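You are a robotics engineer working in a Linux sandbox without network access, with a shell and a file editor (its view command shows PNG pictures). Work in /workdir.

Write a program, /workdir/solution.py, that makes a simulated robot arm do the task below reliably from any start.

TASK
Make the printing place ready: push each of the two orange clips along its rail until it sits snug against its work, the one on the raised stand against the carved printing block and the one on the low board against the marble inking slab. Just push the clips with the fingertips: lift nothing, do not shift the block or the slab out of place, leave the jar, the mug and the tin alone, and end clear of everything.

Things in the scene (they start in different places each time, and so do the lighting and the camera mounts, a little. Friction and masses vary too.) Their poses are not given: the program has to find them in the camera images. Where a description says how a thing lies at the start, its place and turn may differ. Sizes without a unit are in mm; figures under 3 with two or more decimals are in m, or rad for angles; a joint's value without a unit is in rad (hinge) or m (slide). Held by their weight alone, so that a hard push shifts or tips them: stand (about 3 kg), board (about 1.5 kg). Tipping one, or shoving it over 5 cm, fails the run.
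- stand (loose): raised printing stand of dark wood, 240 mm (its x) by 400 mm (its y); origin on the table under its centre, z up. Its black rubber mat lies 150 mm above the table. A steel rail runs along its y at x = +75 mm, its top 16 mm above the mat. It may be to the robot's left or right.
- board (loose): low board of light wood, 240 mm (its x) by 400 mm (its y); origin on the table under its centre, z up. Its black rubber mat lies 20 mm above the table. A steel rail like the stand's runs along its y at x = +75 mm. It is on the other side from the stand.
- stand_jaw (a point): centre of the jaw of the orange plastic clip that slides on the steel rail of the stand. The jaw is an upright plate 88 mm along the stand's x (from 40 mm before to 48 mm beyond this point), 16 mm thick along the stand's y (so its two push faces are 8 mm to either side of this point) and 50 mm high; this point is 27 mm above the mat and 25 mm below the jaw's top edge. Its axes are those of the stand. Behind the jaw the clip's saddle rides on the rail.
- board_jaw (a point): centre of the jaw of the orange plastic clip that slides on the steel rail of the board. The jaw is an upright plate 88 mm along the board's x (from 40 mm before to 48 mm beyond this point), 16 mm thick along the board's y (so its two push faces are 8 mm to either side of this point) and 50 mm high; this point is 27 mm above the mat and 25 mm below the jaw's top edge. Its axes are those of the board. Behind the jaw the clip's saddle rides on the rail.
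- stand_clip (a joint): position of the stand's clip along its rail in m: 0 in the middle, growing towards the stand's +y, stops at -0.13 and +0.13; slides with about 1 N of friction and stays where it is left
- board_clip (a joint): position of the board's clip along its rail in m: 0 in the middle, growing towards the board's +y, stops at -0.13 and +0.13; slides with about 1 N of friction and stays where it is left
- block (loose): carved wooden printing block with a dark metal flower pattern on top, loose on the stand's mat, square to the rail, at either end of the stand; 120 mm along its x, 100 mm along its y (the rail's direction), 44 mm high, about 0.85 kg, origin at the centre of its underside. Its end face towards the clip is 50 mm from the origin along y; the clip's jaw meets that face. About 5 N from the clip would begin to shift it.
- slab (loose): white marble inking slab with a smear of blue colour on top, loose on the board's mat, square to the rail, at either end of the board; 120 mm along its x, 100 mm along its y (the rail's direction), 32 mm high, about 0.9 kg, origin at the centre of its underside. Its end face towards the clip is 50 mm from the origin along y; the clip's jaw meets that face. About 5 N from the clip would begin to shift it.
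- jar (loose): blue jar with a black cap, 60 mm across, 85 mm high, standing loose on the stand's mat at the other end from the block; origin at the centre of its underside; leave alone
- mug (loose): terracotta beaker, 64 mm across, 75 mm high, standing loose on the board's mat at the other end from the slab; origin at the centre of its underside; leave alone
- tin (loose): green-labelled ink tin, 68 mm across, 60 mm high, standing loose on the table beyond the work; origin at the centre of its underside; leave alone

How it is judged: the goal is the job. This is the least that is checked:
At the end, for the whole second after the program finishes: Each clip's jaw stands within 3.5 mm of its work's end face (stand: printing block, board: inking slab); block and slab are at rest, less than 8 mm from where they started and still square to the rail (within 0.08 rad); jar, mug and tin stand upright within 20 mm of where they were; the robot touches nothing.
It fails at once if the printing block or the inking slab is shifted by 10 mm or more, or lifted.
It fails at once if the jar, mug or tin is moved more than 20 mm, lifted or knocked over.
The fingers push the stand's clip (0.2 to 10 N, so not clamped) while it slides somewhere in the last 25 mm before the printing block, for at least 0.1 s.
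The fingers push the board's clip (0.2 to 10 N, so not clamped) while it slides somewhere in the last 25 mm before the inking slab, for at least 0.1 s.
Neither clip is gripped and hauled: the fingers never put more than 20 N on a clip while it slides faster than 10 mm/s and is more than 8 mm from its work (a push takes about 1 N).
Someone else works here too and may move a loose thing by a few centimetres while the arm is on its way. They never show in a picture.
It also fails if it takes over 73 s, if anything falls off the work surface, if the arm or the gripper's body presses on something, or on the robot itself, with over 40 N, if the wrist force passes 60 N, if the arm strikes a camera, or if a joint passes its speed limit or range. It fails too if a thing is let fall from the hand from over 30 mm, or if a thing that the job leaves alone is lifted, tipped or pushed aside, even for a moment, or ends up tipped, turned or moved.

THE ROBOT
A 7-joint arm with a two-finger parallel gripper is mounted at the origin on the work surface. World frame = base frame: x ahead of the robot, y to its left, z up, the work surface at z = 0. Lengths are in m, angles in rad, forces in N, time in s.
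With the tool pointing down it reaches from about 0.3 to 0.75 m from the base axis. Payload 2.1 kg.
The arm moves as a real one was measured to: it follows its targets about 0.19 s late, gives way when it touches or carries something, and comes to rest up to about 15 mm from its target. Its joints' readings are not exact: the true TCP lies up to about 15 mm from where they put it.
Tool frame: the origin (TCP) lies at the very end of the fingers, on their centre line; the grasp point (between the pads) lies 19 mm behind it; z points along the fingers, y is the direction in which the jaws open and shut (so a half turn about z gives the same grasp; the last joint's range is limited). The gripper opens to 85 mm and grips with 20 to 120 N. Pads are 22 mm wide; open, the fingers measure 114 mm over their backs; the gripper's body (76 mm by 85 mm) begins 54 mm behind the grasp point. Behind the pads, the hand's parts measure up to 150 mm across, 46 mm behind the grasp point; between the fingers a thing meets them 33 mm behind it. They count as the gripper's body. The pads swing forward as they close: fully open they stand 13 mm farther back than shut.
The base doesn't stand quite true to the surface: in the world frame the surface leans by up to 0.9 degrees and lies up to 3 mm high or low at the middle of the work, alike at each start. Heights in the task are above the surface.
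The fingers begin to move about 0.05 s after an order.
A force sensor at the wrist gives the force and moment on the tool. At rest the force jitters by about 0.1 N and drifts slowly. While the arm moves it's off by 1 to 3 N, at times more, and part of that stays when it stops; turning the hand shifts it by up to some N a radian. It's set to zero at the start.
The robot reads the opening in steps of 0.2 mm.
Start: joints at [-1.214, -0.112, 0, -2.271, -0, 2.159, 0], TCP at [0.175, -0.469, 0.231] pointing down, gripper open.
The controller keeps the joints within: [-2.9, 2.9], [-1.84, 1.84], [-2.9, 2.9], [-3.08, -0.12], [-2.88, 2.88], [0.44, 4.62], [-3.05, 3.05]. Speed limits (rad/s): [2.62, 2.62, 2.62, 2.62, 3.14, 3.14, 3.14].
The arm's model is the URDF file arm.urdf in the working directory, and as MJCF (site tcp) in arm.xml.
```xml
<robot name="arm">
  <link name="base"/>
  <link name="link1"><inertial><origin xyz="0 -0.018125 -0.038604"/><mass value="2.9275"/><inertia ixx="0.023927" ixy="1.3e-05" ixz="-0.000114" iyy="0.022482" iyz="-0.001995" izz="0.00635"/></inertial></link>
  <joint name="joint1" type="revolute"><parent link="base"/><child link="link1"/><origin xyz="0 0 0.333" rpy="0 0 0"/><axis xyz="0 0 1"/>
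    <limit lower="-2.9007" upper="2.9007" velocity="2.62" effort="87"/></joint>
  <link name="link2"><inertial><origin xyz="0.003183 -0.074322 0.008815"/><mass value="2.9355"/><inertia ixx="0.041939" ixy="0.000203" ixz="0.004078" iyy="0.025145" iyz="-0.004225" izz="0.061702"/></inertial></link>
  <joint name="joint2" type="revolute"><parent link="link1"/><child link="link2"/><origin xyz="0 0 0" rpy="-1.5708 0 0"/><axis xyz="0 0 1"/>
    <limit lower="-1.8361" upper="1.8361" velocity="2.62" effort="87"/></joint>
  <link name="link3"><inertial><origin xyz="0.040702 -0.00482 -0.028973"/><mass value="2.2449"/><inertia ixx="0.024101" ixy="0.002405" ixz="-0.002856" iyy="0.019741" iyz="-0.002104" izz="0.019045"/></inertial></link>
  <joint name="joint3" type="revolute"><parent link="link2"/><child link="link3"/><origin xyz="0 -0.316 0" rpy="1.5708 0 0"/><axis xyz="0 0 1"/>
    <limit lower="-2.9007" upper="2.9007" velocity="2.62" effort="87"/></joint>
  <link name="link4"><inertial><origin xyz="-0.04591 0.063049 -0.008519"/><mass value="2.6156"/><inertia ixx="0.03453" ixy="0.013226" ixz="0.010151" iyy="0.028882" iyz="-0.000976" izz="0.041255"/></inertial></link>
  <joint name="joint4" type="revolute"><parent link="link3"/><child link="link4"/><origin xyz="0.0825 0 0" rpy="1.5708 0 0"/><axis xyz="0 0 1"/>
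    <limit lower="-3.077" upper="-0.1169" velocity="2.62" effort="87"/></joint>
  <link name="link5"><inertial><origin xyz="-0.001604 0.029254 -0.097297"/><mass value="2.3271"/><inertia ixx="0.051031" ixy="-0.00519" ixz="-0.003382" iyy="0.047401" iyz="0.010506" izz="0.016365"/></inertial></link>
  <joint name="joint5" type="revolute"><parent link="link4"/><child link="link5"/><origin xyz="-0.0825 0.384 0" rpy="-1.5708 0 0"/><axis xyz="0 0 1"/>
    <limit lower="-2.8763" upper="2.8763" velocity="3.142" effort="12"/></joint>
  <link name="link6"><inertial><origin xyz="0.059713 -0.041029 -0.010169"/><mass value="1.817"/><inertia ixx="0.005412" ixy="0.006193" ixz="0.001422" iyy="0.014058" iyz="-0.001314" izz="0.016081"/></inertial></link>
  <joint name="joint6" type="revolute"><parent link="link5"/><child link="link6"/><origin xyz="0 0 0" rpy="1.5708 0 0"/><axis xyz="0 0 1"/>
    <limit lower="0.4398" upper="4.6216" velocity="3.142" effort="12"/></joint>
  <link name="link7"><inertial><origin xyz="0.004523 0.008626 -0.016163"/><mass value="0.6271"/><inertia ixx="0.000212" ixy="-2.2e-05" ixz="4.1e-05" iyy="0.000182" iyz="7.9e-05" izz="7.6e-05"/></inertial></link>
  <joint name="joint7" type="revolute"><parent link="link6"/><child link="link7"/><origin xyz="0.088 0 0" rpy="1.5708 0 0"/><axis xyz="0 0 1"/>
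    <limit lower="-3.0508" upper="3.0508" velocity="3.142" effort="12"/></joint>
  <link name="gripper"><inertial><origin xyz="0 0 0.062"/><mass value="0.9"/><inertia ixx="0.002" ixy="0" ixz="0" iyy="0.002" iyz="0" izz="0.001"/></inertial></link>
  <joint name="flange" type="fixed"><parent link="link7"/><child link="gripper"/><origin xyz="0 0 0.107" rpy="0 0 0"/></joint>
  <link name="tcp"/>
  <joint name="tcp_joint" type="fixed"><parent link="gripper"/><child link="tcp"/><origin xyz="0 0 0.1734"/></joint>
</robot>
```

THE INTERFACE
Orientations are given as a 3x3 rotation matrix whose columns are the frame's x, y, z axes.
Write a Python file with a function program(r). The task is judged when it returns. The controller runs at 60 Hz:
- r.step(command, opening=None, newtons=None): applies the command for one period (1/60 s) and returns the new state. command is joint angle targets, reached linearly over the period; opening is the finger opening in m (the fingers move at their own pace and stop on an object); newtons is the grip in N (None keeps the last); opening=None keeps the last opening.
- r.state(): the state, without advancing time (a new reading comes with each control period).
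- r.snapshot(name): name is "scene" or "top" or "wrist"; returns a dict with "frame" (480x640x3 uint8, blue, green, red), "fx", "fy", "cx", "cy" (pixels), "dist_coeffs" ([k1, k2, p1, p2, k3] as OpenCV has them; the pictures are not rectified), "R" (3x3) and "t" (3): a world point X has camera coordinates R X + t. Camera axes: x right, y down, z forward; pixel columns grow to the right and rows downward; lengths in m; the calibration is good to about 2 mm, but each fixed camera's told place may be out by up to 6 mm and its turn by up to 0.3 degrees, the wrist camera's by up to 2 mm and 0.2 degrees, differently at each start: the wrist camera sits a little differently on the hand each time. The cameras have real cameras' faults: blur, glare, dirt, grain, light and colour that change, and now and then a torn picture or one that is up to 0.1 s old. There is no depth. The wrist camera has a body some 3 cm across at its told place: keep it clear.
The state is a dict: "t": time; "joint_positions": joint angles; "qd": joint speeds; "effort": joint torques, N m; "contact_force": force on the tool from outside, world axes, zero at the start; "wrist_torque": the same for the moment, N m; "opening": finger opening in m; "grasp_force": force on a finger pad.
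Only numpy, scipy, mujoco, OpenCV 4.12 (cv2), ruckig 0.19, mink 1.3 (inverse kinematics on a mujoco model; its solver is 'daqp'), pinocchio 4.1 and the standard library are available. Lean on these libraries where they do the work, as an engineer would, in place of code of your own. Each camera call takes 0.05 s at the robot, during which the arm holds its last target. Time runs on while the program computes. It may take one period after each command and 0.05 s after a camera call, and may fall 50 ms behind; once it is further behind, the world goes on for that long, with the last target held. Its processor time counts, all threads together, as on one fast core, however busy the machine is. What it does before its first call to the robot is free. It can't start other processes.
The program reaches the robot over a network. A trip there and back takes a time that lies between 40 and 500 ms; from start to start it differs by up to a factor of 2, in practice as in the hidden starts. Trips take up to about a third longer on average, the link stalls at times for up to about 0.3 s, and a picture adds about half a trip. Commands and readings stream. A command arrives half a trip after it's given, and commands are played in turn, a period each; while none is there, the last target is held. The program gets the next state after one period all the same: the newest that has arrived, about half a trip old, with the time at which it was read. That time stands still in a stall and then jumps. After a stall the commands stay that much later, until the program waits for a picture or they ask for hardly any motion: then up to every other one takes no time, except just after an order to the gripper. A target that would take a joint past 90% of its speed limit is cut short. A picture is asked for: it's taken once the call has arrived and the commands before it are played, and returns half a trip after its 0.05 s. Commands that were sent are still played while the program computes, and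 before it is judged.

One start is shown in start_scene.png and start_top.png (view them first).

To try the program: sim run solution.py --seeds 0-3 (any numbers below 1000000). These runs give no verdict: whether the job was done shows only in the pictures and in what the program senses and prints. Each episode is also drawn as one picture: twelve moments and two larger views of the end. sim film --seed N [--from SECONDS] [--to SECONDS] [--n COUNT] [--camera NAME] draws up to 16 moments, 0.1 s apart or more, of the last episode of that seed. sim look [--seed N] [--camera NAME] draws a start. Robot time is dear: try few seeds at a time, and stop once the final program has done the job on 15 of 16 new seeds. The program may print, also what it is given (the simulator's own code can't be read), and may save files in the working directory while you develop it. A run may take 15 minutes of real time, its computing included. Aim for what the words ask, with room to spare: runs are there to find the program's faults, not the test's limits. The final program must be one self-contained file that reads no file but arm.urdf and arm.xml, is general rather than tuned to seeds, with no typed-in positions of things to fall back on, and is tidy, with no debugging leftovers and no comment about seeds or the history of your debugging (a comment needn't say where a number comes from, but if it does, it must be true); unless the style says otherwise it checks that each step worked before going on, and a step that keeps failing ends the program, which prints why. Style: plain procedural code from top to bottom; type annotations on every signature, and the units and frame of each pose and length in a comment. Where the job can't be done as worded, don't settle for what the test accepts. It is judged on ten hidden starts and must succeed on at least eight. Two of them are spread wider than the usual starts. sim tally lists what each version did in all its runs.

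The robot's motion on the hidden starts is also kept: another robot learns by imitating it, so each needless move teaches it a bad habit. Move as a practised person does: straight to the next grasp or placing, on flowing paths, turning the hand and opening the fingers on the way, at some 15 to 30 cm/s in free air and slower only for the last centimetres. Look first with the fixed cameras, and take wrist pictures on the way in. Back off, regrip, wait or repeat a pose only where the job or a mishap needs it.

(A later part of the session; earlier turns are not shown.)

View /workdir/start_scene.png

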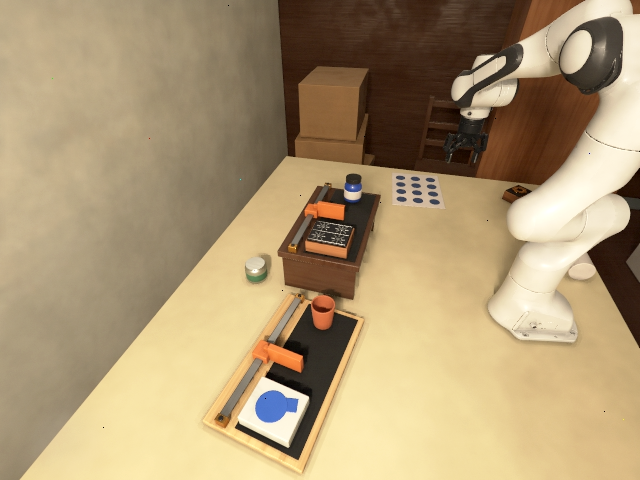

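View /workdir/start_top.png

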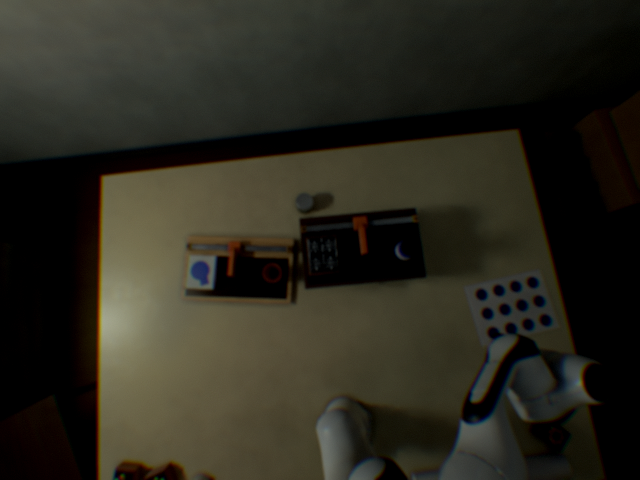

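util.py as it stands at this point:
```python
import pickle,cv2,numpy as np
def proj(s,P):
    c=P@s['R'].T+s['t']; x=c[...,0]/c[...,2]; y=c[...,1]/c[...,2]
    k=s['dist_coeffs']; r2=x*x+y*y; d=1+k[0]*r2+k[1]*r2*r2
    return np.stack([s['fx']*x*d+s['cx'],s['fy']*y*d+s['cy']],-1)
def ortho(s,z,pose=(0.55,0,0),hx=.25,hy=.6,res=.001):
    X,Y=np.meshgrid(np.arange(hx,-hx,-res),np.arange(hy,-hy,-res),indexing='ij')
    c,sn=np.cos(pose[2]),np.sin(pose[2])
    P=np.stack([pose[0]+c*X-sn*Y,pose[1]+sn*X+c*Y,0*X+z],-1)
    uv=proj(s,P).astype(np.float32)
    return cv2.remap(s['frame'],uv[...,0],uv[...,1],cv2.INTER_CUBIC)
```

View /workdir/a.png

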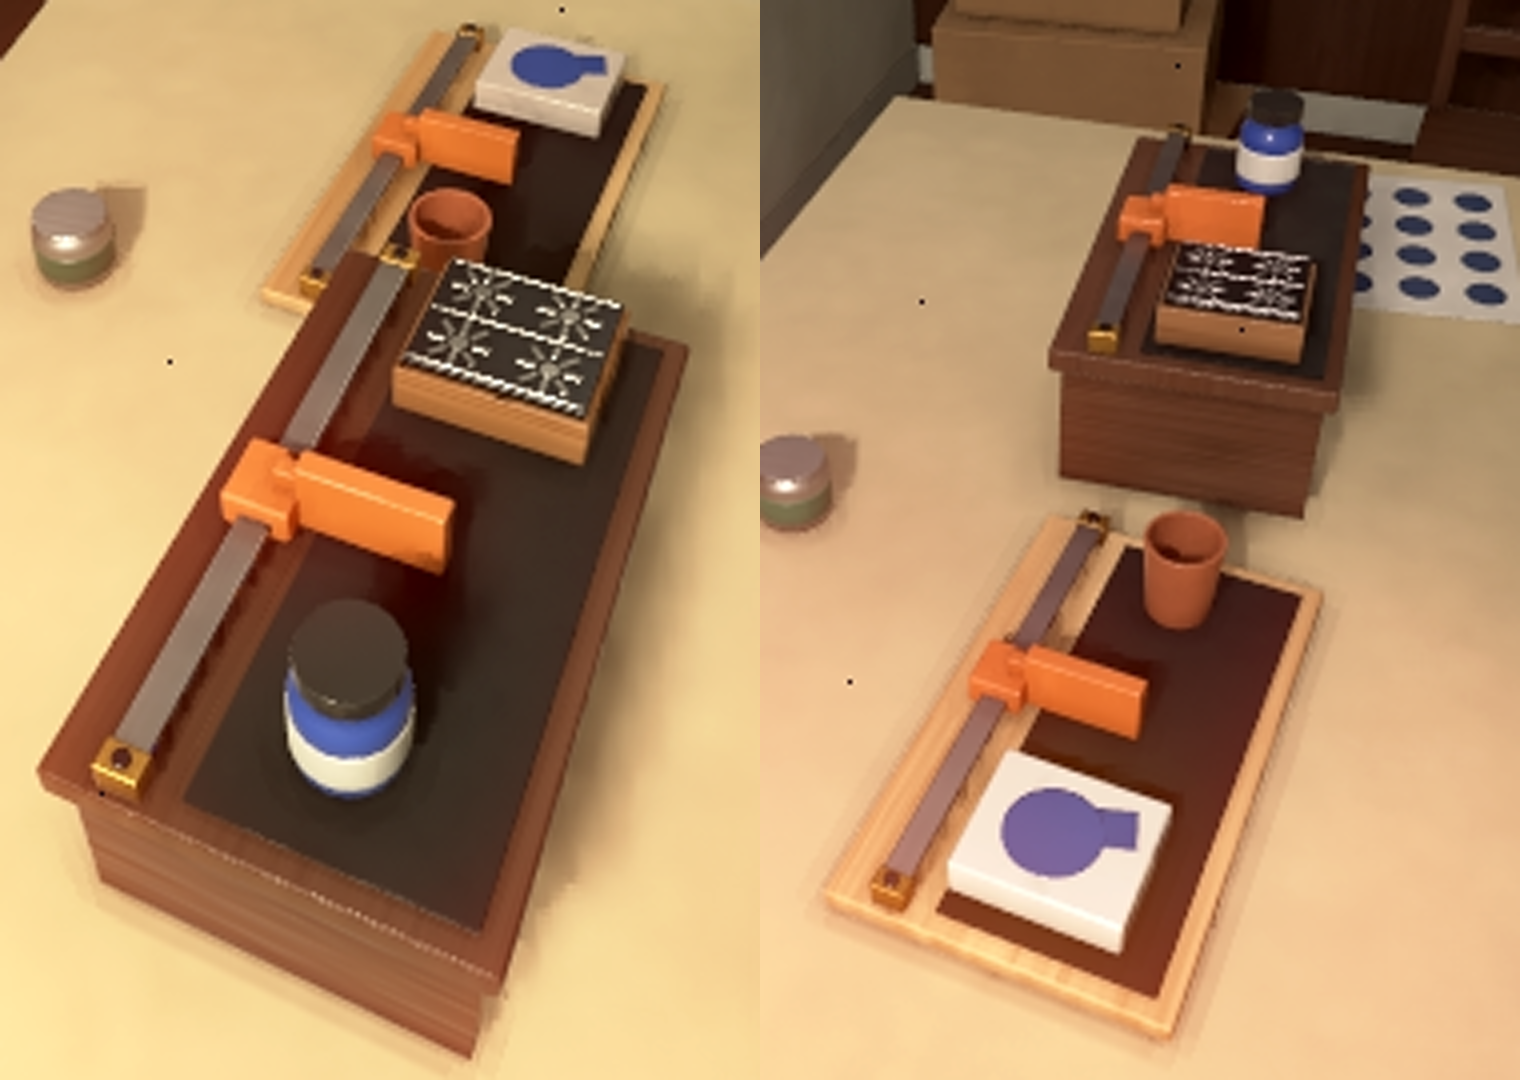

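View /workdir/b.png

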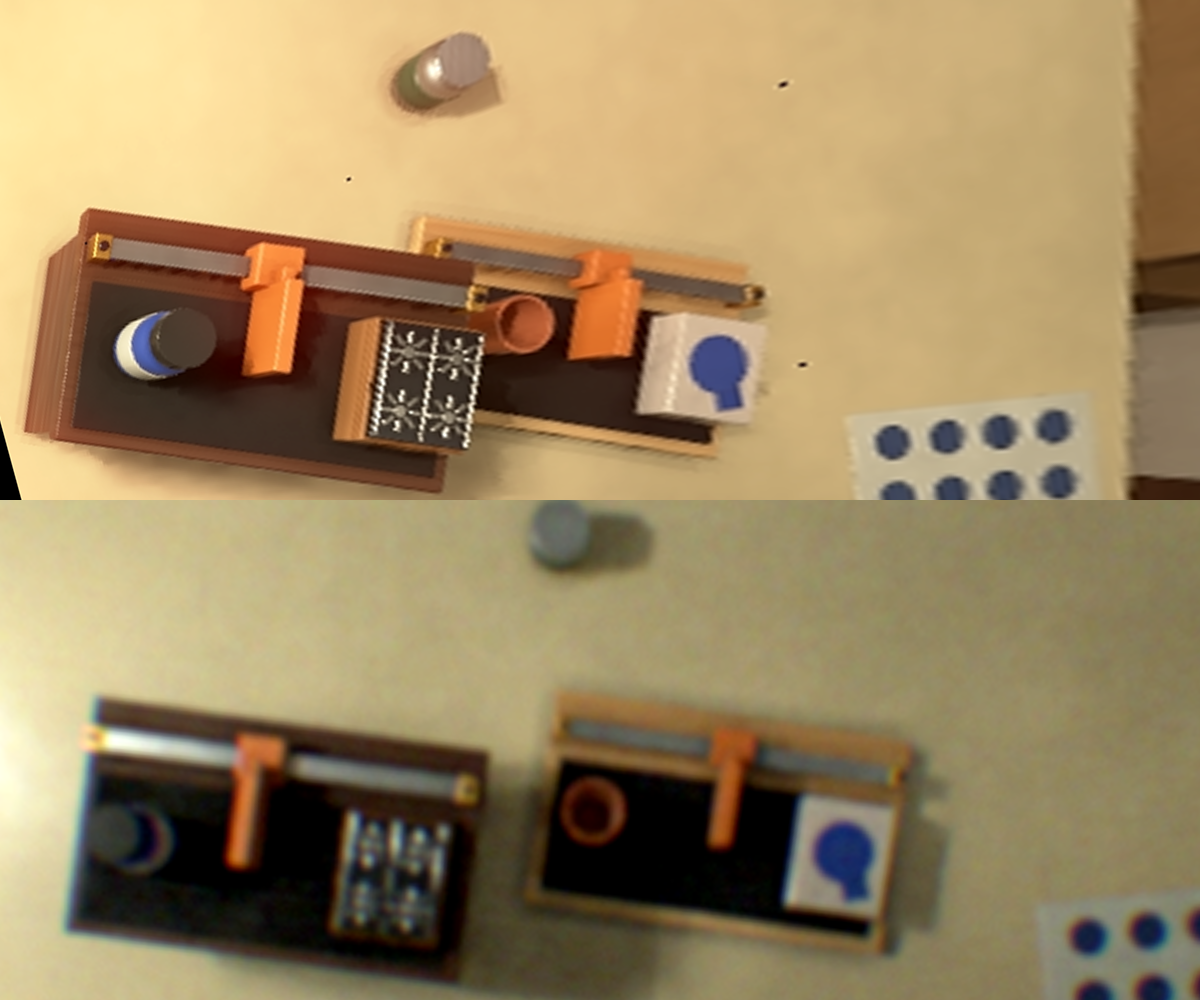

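```bash
cd /workdir; cat > coarse.py <<'E'
from util import *
import time
MAT={'stand':.15,'board':.02}
def template(kind,side,res):
    T=np.zeros((280,440,3),np.float32); T[:]=(130,190,205)
    def rect(x0,x1,y0,y1,c): T[140-x1:140-x0,220-max(y0,y1):220-min(y0,y1)]=c
    rect(-120,120,-200,200,(35,45,75) if kind=='stand' else (90,155,205))
    rect(-108,40,-188,188,(20,22,25)); rect(64,86,-185,185,(140,140,140))
    rect(-85,35,side*85,side*185,(70,80,85) if kind=='stand' else (205,215,220))
    if kind=='board': cv2.circle(T,(220-side*135,160),32,(170,90,70),-1)
    M=np.zeros((280,440),np.float32); M[140-55:140+35,210:230]=1; M[140-98:140-55,195:245]=1
    M=cv2.blur(M,(41,1))[...,None]; T=T*(1-M)+M*np.float32((40,110,240))
    return cv2.resize(T,None,fx=.001/res,fy=.001/res,interpolation=cv2.INTER_AREA)
def coarse(s,res=.008):
    out={}
    for kind in MAT:
        best=(-1,)
        for yaw in np.arange(-.4,.41,.08):
            o=np.sqrt(ortho(dict(s,frame=cv2.GaussianBlur(s['frame'],(0,0),.8)),MAT[kind]+.01,(.55,0,yaw),.45,.72,res).astype(np.float32))
            for side in(-1,1):
                T=np.sqrt(template(kind,side,res))
                m=cv2.matchTemplate(o,T,cv2.TM_CCOEFF_NORMED); _,v,_,(c,r)=cv2.minMaxLoc(m)
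                X=.45-(r+(T.shape[0]-1)/2)*res; Y=.72-(c+(T.shape[1]-1)/2)*res
                if v>best[0]: best=(v,.55+np.cos(yaw)*X-np.sin(yaw)*Y,np.sin(yaw)*X+np.cos(yaw)*Y,yaw,side)
        out[kind]=best
    return out
if __name__=='__main__':
    rows=[]
    for i in range(8):
        d=pickle.load(open('data/s%d.pkl'%i,'rb')); t=time.time(); o=coarse(d[1]); print(i,{k:np.round(v,3) for k,v in o.items()},time.time()-t)
        rows.append(np.vstack([ortho(d[1],MAT[k],v[1:4],.14,.22) for k,v in o.items()]))
    cv2.imwrite('a.png',np.vstack([np.hstack(rows[:4]),np.hstack(rows[4:])]))
E
python coarse.py
```

View /workdir/a.png

```text
0 {'stand': array([ 0.783,  0.535,  0.246, -0.16 ,  1.   ]), 'board': array([ 0.866,  0.551, -0.193,  0.08 , -1.   ])} 0.4134838581085205
1 {'stand': array([ 0.846,  0.531, -0.319,  0.16 , -1.   ]), 'board': array([0.815, 0.56 , 0.168, 0.   , 1.   ])} 0.35002923011779785
2 {'stand': array([ 0.714,  0.458,  0.323, -0.16 , -1.   ]), 'board': array([ 0.885,  0.497, -0.137, -0.16 , -1.   ])} 0.3592104911804199
3 {'stand': array([ 0.778,  0.48 , -0.344,  0.   ,  1.   ]), 'board': array([ 0.84 ,  0.482,  0.116, -0.16 ,  1.   ])} 0.35985350608825684
4 {'stand': array([ 0.693,  0.595,  0.268, -0.16 ,  1.   ]), 'board': array([ 0.849,  0.567, -0.205, -0.16 , -1.   ])} 0.3274369239807129
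5 {'stand': array([ 0.746,  0.555, -0.362, -0.08 ,  1.   ]), 'board': array([ 0.807,  0.63 ,  0.133, -0.16 , -1.   ])} 0.34229087829589844
6 {'stand': array([ 0.711,  0.52 ,  0.184,  0.   , -1.   ]), 'board': array([ 0.82 ,  0.569, -0.282, -0.08 , -1.   ])} 0.3631551265716553
7 {'stand': array([ 0.836,  0.529, -0.287, -0.08 ,  1.   ]), 'board': array([0.862, 0.56 , 0.201, 0.08 , 1.   ])} 0.3596780300140381
```

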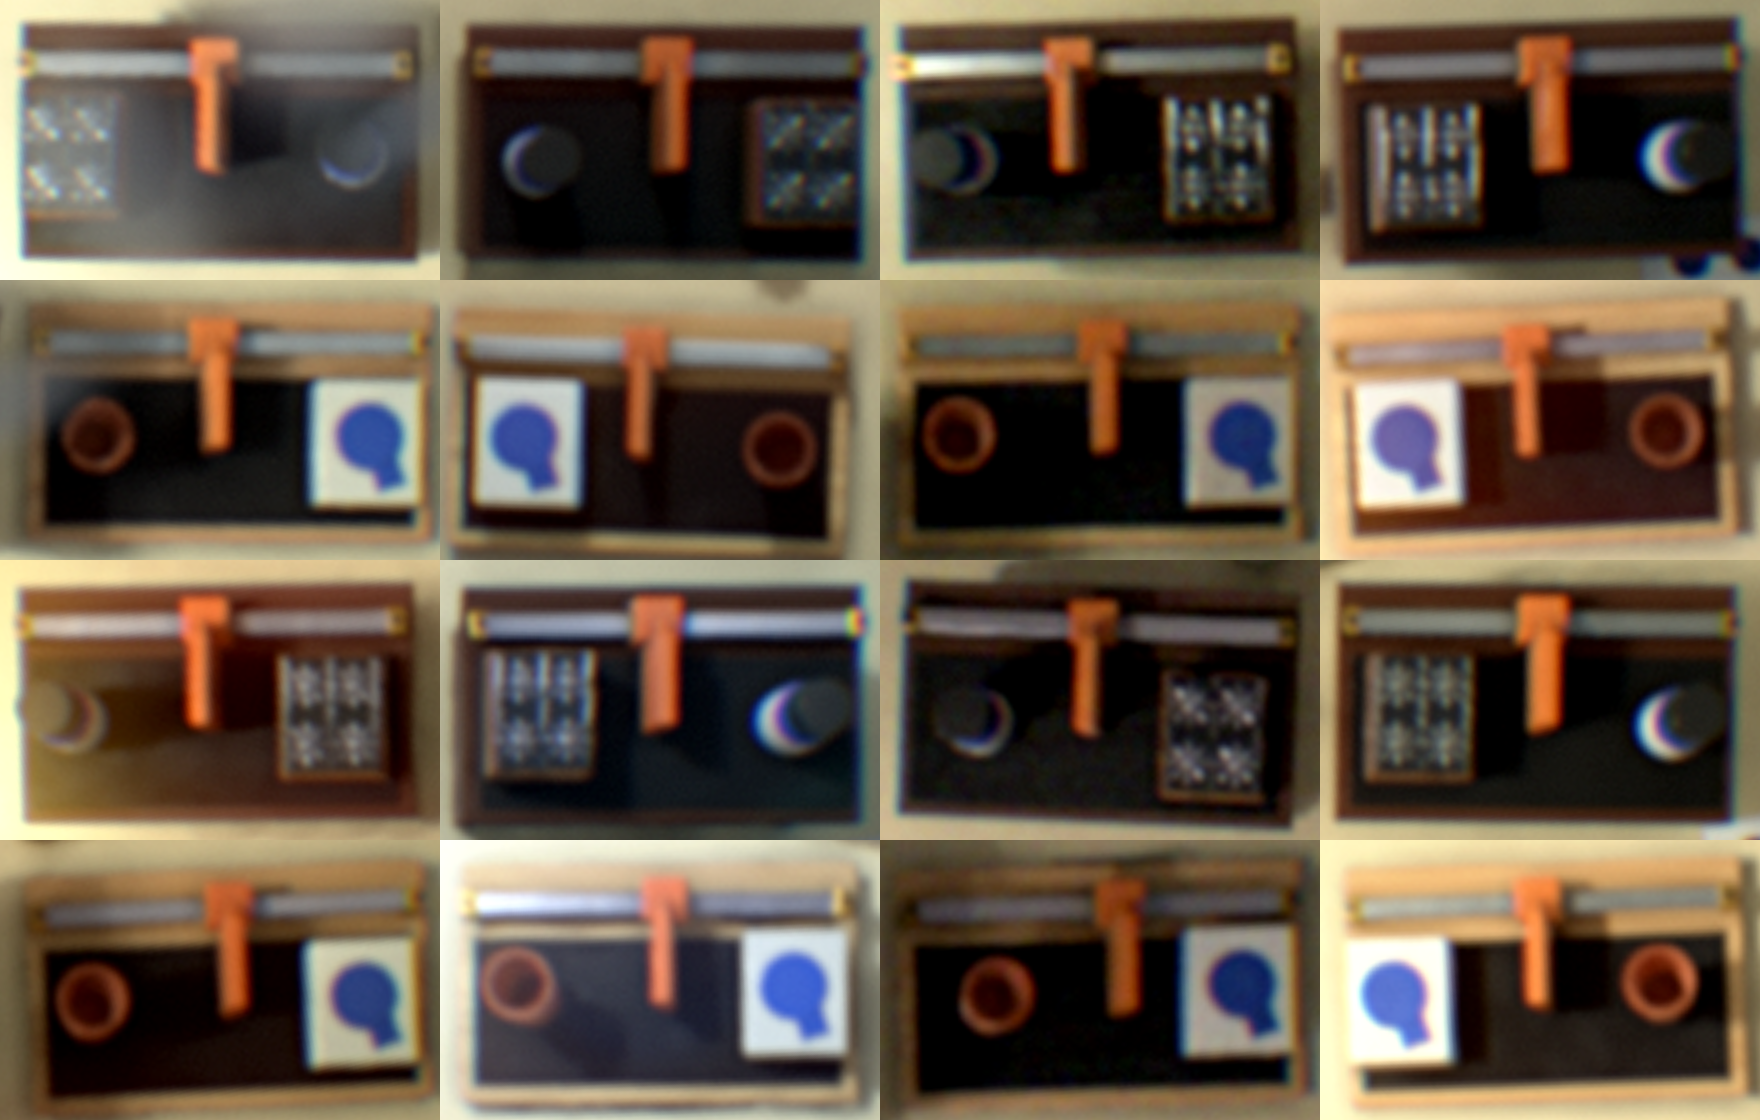

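```bash
cd /workdir; cat > probe.py <<'E'
import sys; sys.path.insert(0,'/workdir')
import numpy as np, mujoco, mink, pickle, time
from coarse import *
m=mujoco.MjModel.from_xml_path('/workdir/arm.xml'); cfg=mink.Configuration(m); dd=mujoco.MjData(m)
task=mink.FrameTask('tcp','site',1.,.5,lm_damping=1e-6); post=mink.PostureTask(m,[0,0,.02,0,0,0,0]); post.set_target(np.zeros(7))
def fk(q):
    dd.qpos[:]=q; mujoco.mj_kinematics(m,dd); return dd.site_xpos[0].copy(),dd.site_xmat[0].reshape(3,3).copy()
def ik(p):
    c,s=np.cos(p[3]),np.sin(p[3]); R=np.array([[c,s,0],[s,-c,0],[0,0,-1]])
    task.set_target(mink.SE3.from_rotation_and_translation(mink.SO3.from_matrix(R),p[:3]))
    for _ in range(2): cfg.integrate_inplace(mink.solve_ik(cfg,[task,post],1.,'daqp',1e-8),1.)
    return cfg.q.copy()
def program(r):
    log=[];pics=[]
    def snap(n,tag):
        s=r.snapshot(n); s['name']=n; s['tag']=tag; s['state']=r.state(); pics.append(s); return s
    top=snap('top','start'); snap('scene','start'); o=coarse(top); print(o)
    q=r.state()['joint_positions']; cfg.update(q); p,R=fk(q); cur=np.r_[p,np.arctan2(R[1,0],R[0,0])]
    def step(p,tag):
        nonlocal cur
        cur=p; q=ik(p); s=r.step(q,0.0,20); log.append(dict(s,cmd=p.copy(),qc=q,tcp=fk(s['joint_positions'])[0],tag=tag)); return s
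    def move(g,T,tag,hold=30):
        a=cur.copy()
        for u in np.linspace(0,1,int(T*60))[1:]: step(a+(g-a)*(10*u**3-15*u**4+6*u**5),tag)
        for _ in range(hold): step(g,tag+'_hold')
    move(cur+[0,0,.08,0],.7,'up',0)
    for kind in sorted(o,key=lambda k:o[k][2]):
        _,x,y,yaw,side=o[kind]; c,s=np.cos(yaw),np.sin(yaw)
        def P(a,b,z): return np.array([x+c*a-s*b*side,y+s*a+c*b*side,MAT[kind]+z,yaw-side*np.pi/2])
        g=P(0,-.045,.125); g[2]=.31; move(g,2.5,'travel',0)
        move(P(0,-.045,.125),1.,'hover')
        for n in('wrist','scene','top','wrist'): snap(n,kind+'_hover')
        move(P(0,-.055,.035),1.,'down',40); snap('wrist',kind+'_down')
        f0=np.mean([l['contact_force'] for l in log[-15:]],0); d=np.array([-s,c,0])*side
        move(P(0,.03,.035),2.,'push'); snap('wrist',kind+'_mid')
        b=.03
        while b<.1:
            b+=.012/60; step(P(0,b,.035),'creep')
            f=-(np.mean([l['contact_force'] for l in log[-4:]],0)-f0)@d
            if f>4.5: break
        for _ in range(40): step(cur,'stop')
        snap('wrist',kind+'_end');snap('scene',kind+'_end')
        move(P(0,b-.02,.035),.6,'back'); snap('wrist',kind+'_back')
        g=cur.copy(); g[2]=.31; move(g,1.2,'rise',0)
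    ty={.5536:0,.5592:1,.5753:2,.5705:3,.5604:4,.5681:5,.5654:6,.562:7}
    pickle.dump((o,log,pics),open('/workdir/data/p%d.pkl'%ty[round(float(pics[1]['t'][0]),4)],'wb'))
E
sim run probe.py --seeds 0-1; sim run probe.py --seeds 5; ls pics
```

```text
seed 0: ran (36.1 s, 0.36 s of it while the program computed)
  peaks (forces smoothed over 0.04 s; joint_speed as a share of its limit): {'wrist_N': 7.22, 'joint_speed': 0.68}
  printed:
    {'stand': (0.7831142544746399, np.float64(0.5349260962851352), np.float64(0.24553773116731975), np.float64(-0.15999999999999998), 1), 'board': (0.8658091425895691, np.float64(0.5513883973538446), np.float64(-0.1925047333256714), np.float64(0.08000000000000007), -1)}
seed 1: ran (34.07 s, 0.32 s of it while the program computed)
  peaks (forces smoothed over 0.04 s; joint_speed as a share of its limit): {'wrist_N': 6.05, 'joint_speed': 0.68}
  printed:
    {'stand': (0.8457584977149963, np.float64(0.5306013706273509), np.float64(-0.3191671868761929), np.float64(0.16000000000000003), -1), 'board': (0.8145442008972168, np.float64(0.56), np.float64(0.16799999999999993), np.float64(5.551115123125783e-17), 1)}
seed 0 drawn, picture: /workdir/pics/film_10_0.png
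seed 1 drawn, picture: /workdir/pics/film_10_1.png
2 run
seed 5: ran (33.65 s, 0.33 s of it while the program computed)
  peaks (forces smoothed over 0.04 s; joint_speed as a share of its limit): {'wrist_N': 5.84, 'joint_speed': 0.52}
  printed:
    {'stand': (0.7454068660736084, np.float64(0.555121968185387), np.float64(-0.36156571386389497), np.float64(-0.07999999999999996), 1), 'board': (0.8066859245300293, np.float64(0.6302010041882378), np.float64(0.1329202728224639), np.float64(-0.15999999999999998), -1)}
seed 5 drawn, picture: /workdir/pics/film_11_5.png
1 run
film_10_0.png
film_10_1.png
film_11_5.png
look_1.png
look_2.png
```

```bash
cd /workdir; cat >> util.py <<'E'
def plot(t,series,W=1700,H=260):
    ims=[]
    for name,Y in series:
        Y=np.asarray(Y).reshape(len(t),-1); im=np.full((H,W,3),255,np.uint8); lo,hi=np.nanmin(Y),np.nanmax(Y)+1e-9
        X=((t-t[0])/(t[-1]-t[0])*(W-60)+55)
        for k in range(int(np.ceil(t[0])),int(t[-1])+1):
            x=int((k-t[0])/(t[-1]-t[0])*(W-60)+55); cv2.line(im,(x,0),(x,H),(225,225,225)); cv2.putText(im,str(k),(x,H-2),0,.4,(0,0,0))
        st=10**np.floor(np.log10((hi-lo)/2)); st*= 2 if (hi-lo)/st>10 else 1
        for v in np.arange(np.ceil(lo/st)*st,hi,st):
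            y=int(H-15-(v-lo)/(hi-lo)*(H-30)); cv2.line(im,(50,y),(W,y),(225,225,225)); cv2.putText(im,'%.3g'%v,(0,y+4),0,.4,(0,0,0))
        for j in range(Y.shape[1]):
            cv2.polylines(im,[np.c_[X,H-15-(Y[:,j]-lo)/(hi-lo)*(H-30)].astype(np.int32)],False,[(0,0,220),(0,150,0),(220,0,0),(0,0,0),(200,0,200),(0,170,200),(150,150,0)][j])
        cv2.putText(im,name,(60,14),0,.5,(0,0,0)); ims.append(im)
    return np.vstack(ims)
E
python -c "
from util import *
rows=[];pl=[]
for i in (0,1,5):
    o,log,pics=pickle.load(open('data/p%d.pkl'%i,'rb'))
    w=[p for p in pics if p['name']=='wrist']; print([(p['tag'],int(p['frame'].mean())) for p in w])
    w=[cv2.resize(p['frame'],None,fx=.6,fy=.6) for p in w]
    rows+=[np.hstack(w[1:6]),np.hstack(w[7:12])]
    t=np.array([l['t'] for l in log]); A=lambda k:np.array([l[k] for l in log])
    pl.append(plot(t,[('force',A('contact_force')),('err mm',np.clip((A('tcp')-A('cmd')[:,:3])*1000,-20,20))]))
    print([(l['tag'],round(l['t'],1)) for a,l in zip(log,log[1:]) if a['tag']!=l['tag']])
cv2.imwrite('a.png',np.vstack(rows));cv2.imwrite('b.png',np.vstack(pl))
"
```

View /workdir/a.png

View /workdir/b.png

View /workdir/pics/film_10_0.png

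```text
[('board_hover', 169), ('board_hover', 167), ('board_down', 154), ('board_mid', 170), ('board_end', 171), ('board_back', 170), ('stand_hover', 166), ('stand_hover', 167), ('stand_down', 150), ('stand_mid', 160), ('stand_end', 171), ('stand_back', 170)]
[('travel', 1.2), ('hover', 3.7), ('hover_hold', 4.7), ('down', 5.7), ('down_hold', 6.6), ('push', 7.4), ('push_hold', 9.4), ('creep', 10.1), ('stop', 14.5), ('back', 15.4), ('back_hold', 16.0), ('rise', 16.6), ('travel', 17.8), ('hover', 20.3), ('hover_hold', 21.3), ('down', 22.5), ('down_hold', 23.5), ('push', 24.5), ('push_hold', 26.4), ('creep', 27.3), ('stop', 31.2), ('back', 32.2), ('back_hold', 32.8), ('rise', 33.5)]
[('stand_hover', 54), ('stand_hover', 52), ('stand_down', 38), ('stand_mid', 46), ('stand_end', 35), ('stand_back', 35), ('board_hover', 53), ('board_hover', 54), ('board_down', 46), ('board_mid', 49), ('board_end', 44), ('board_back', 43)]
[('travel', 1.2), ('hover', 3.7), ('hover_hold', 4.7), ('down', 5.8), ('down_hold', 6.8), ('push', 7.6), ('push_hold', 9.6), ('creep', 10.2), ('stop', 14.7), ('back', 15.7), ('back_hold', 16.3), ('rise', 17.0), ('travel', 18.1), ('hover', 20.6), ('hover_hold', 21.6), ('down', 22.7), ('down_hold', 23.7), ('push', 24.5), ('push_hold', 26.5), ('creep', 27.2), ('stop', 29.3), ('back', 30.3), ('back_hold', 30.9), ('rise', 31.5)]
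[('stand_hover', 53), ('stand_hover', 50), ('stand_down', 42), ('stand_mid', 45), ('stand_end', 35), ('stand_back', 39), ('board_hover', 58), ('board_hover', 55), ('board_down', 38), ('board_mid', 47), ('board_end', 35), ('board_back', 35)]
[('travel', 1.4), ('hover', 3.9), ('hover_hold', 4.9), ('down', 6.0), ('down_hold', 7.0), ('push', 7.8), ('push_hold', 9.8), ('creep', 10.4), ('stop', 12.9), ('back', 13.8), ('back_hold', 14.4), ('rise', 15.1), ('travel', 16.2), ('hover', 18.7), ('hover_hold', 19.7), ('down', 20.8), ('down_hold', 21.8), ('push', 22.6), ('push_hold', 24.6), ('creep', 25.3), ('stop', 28.9), ('back', 29.9), ('back_hold', 30.4), ('rise', 31.1)]
```

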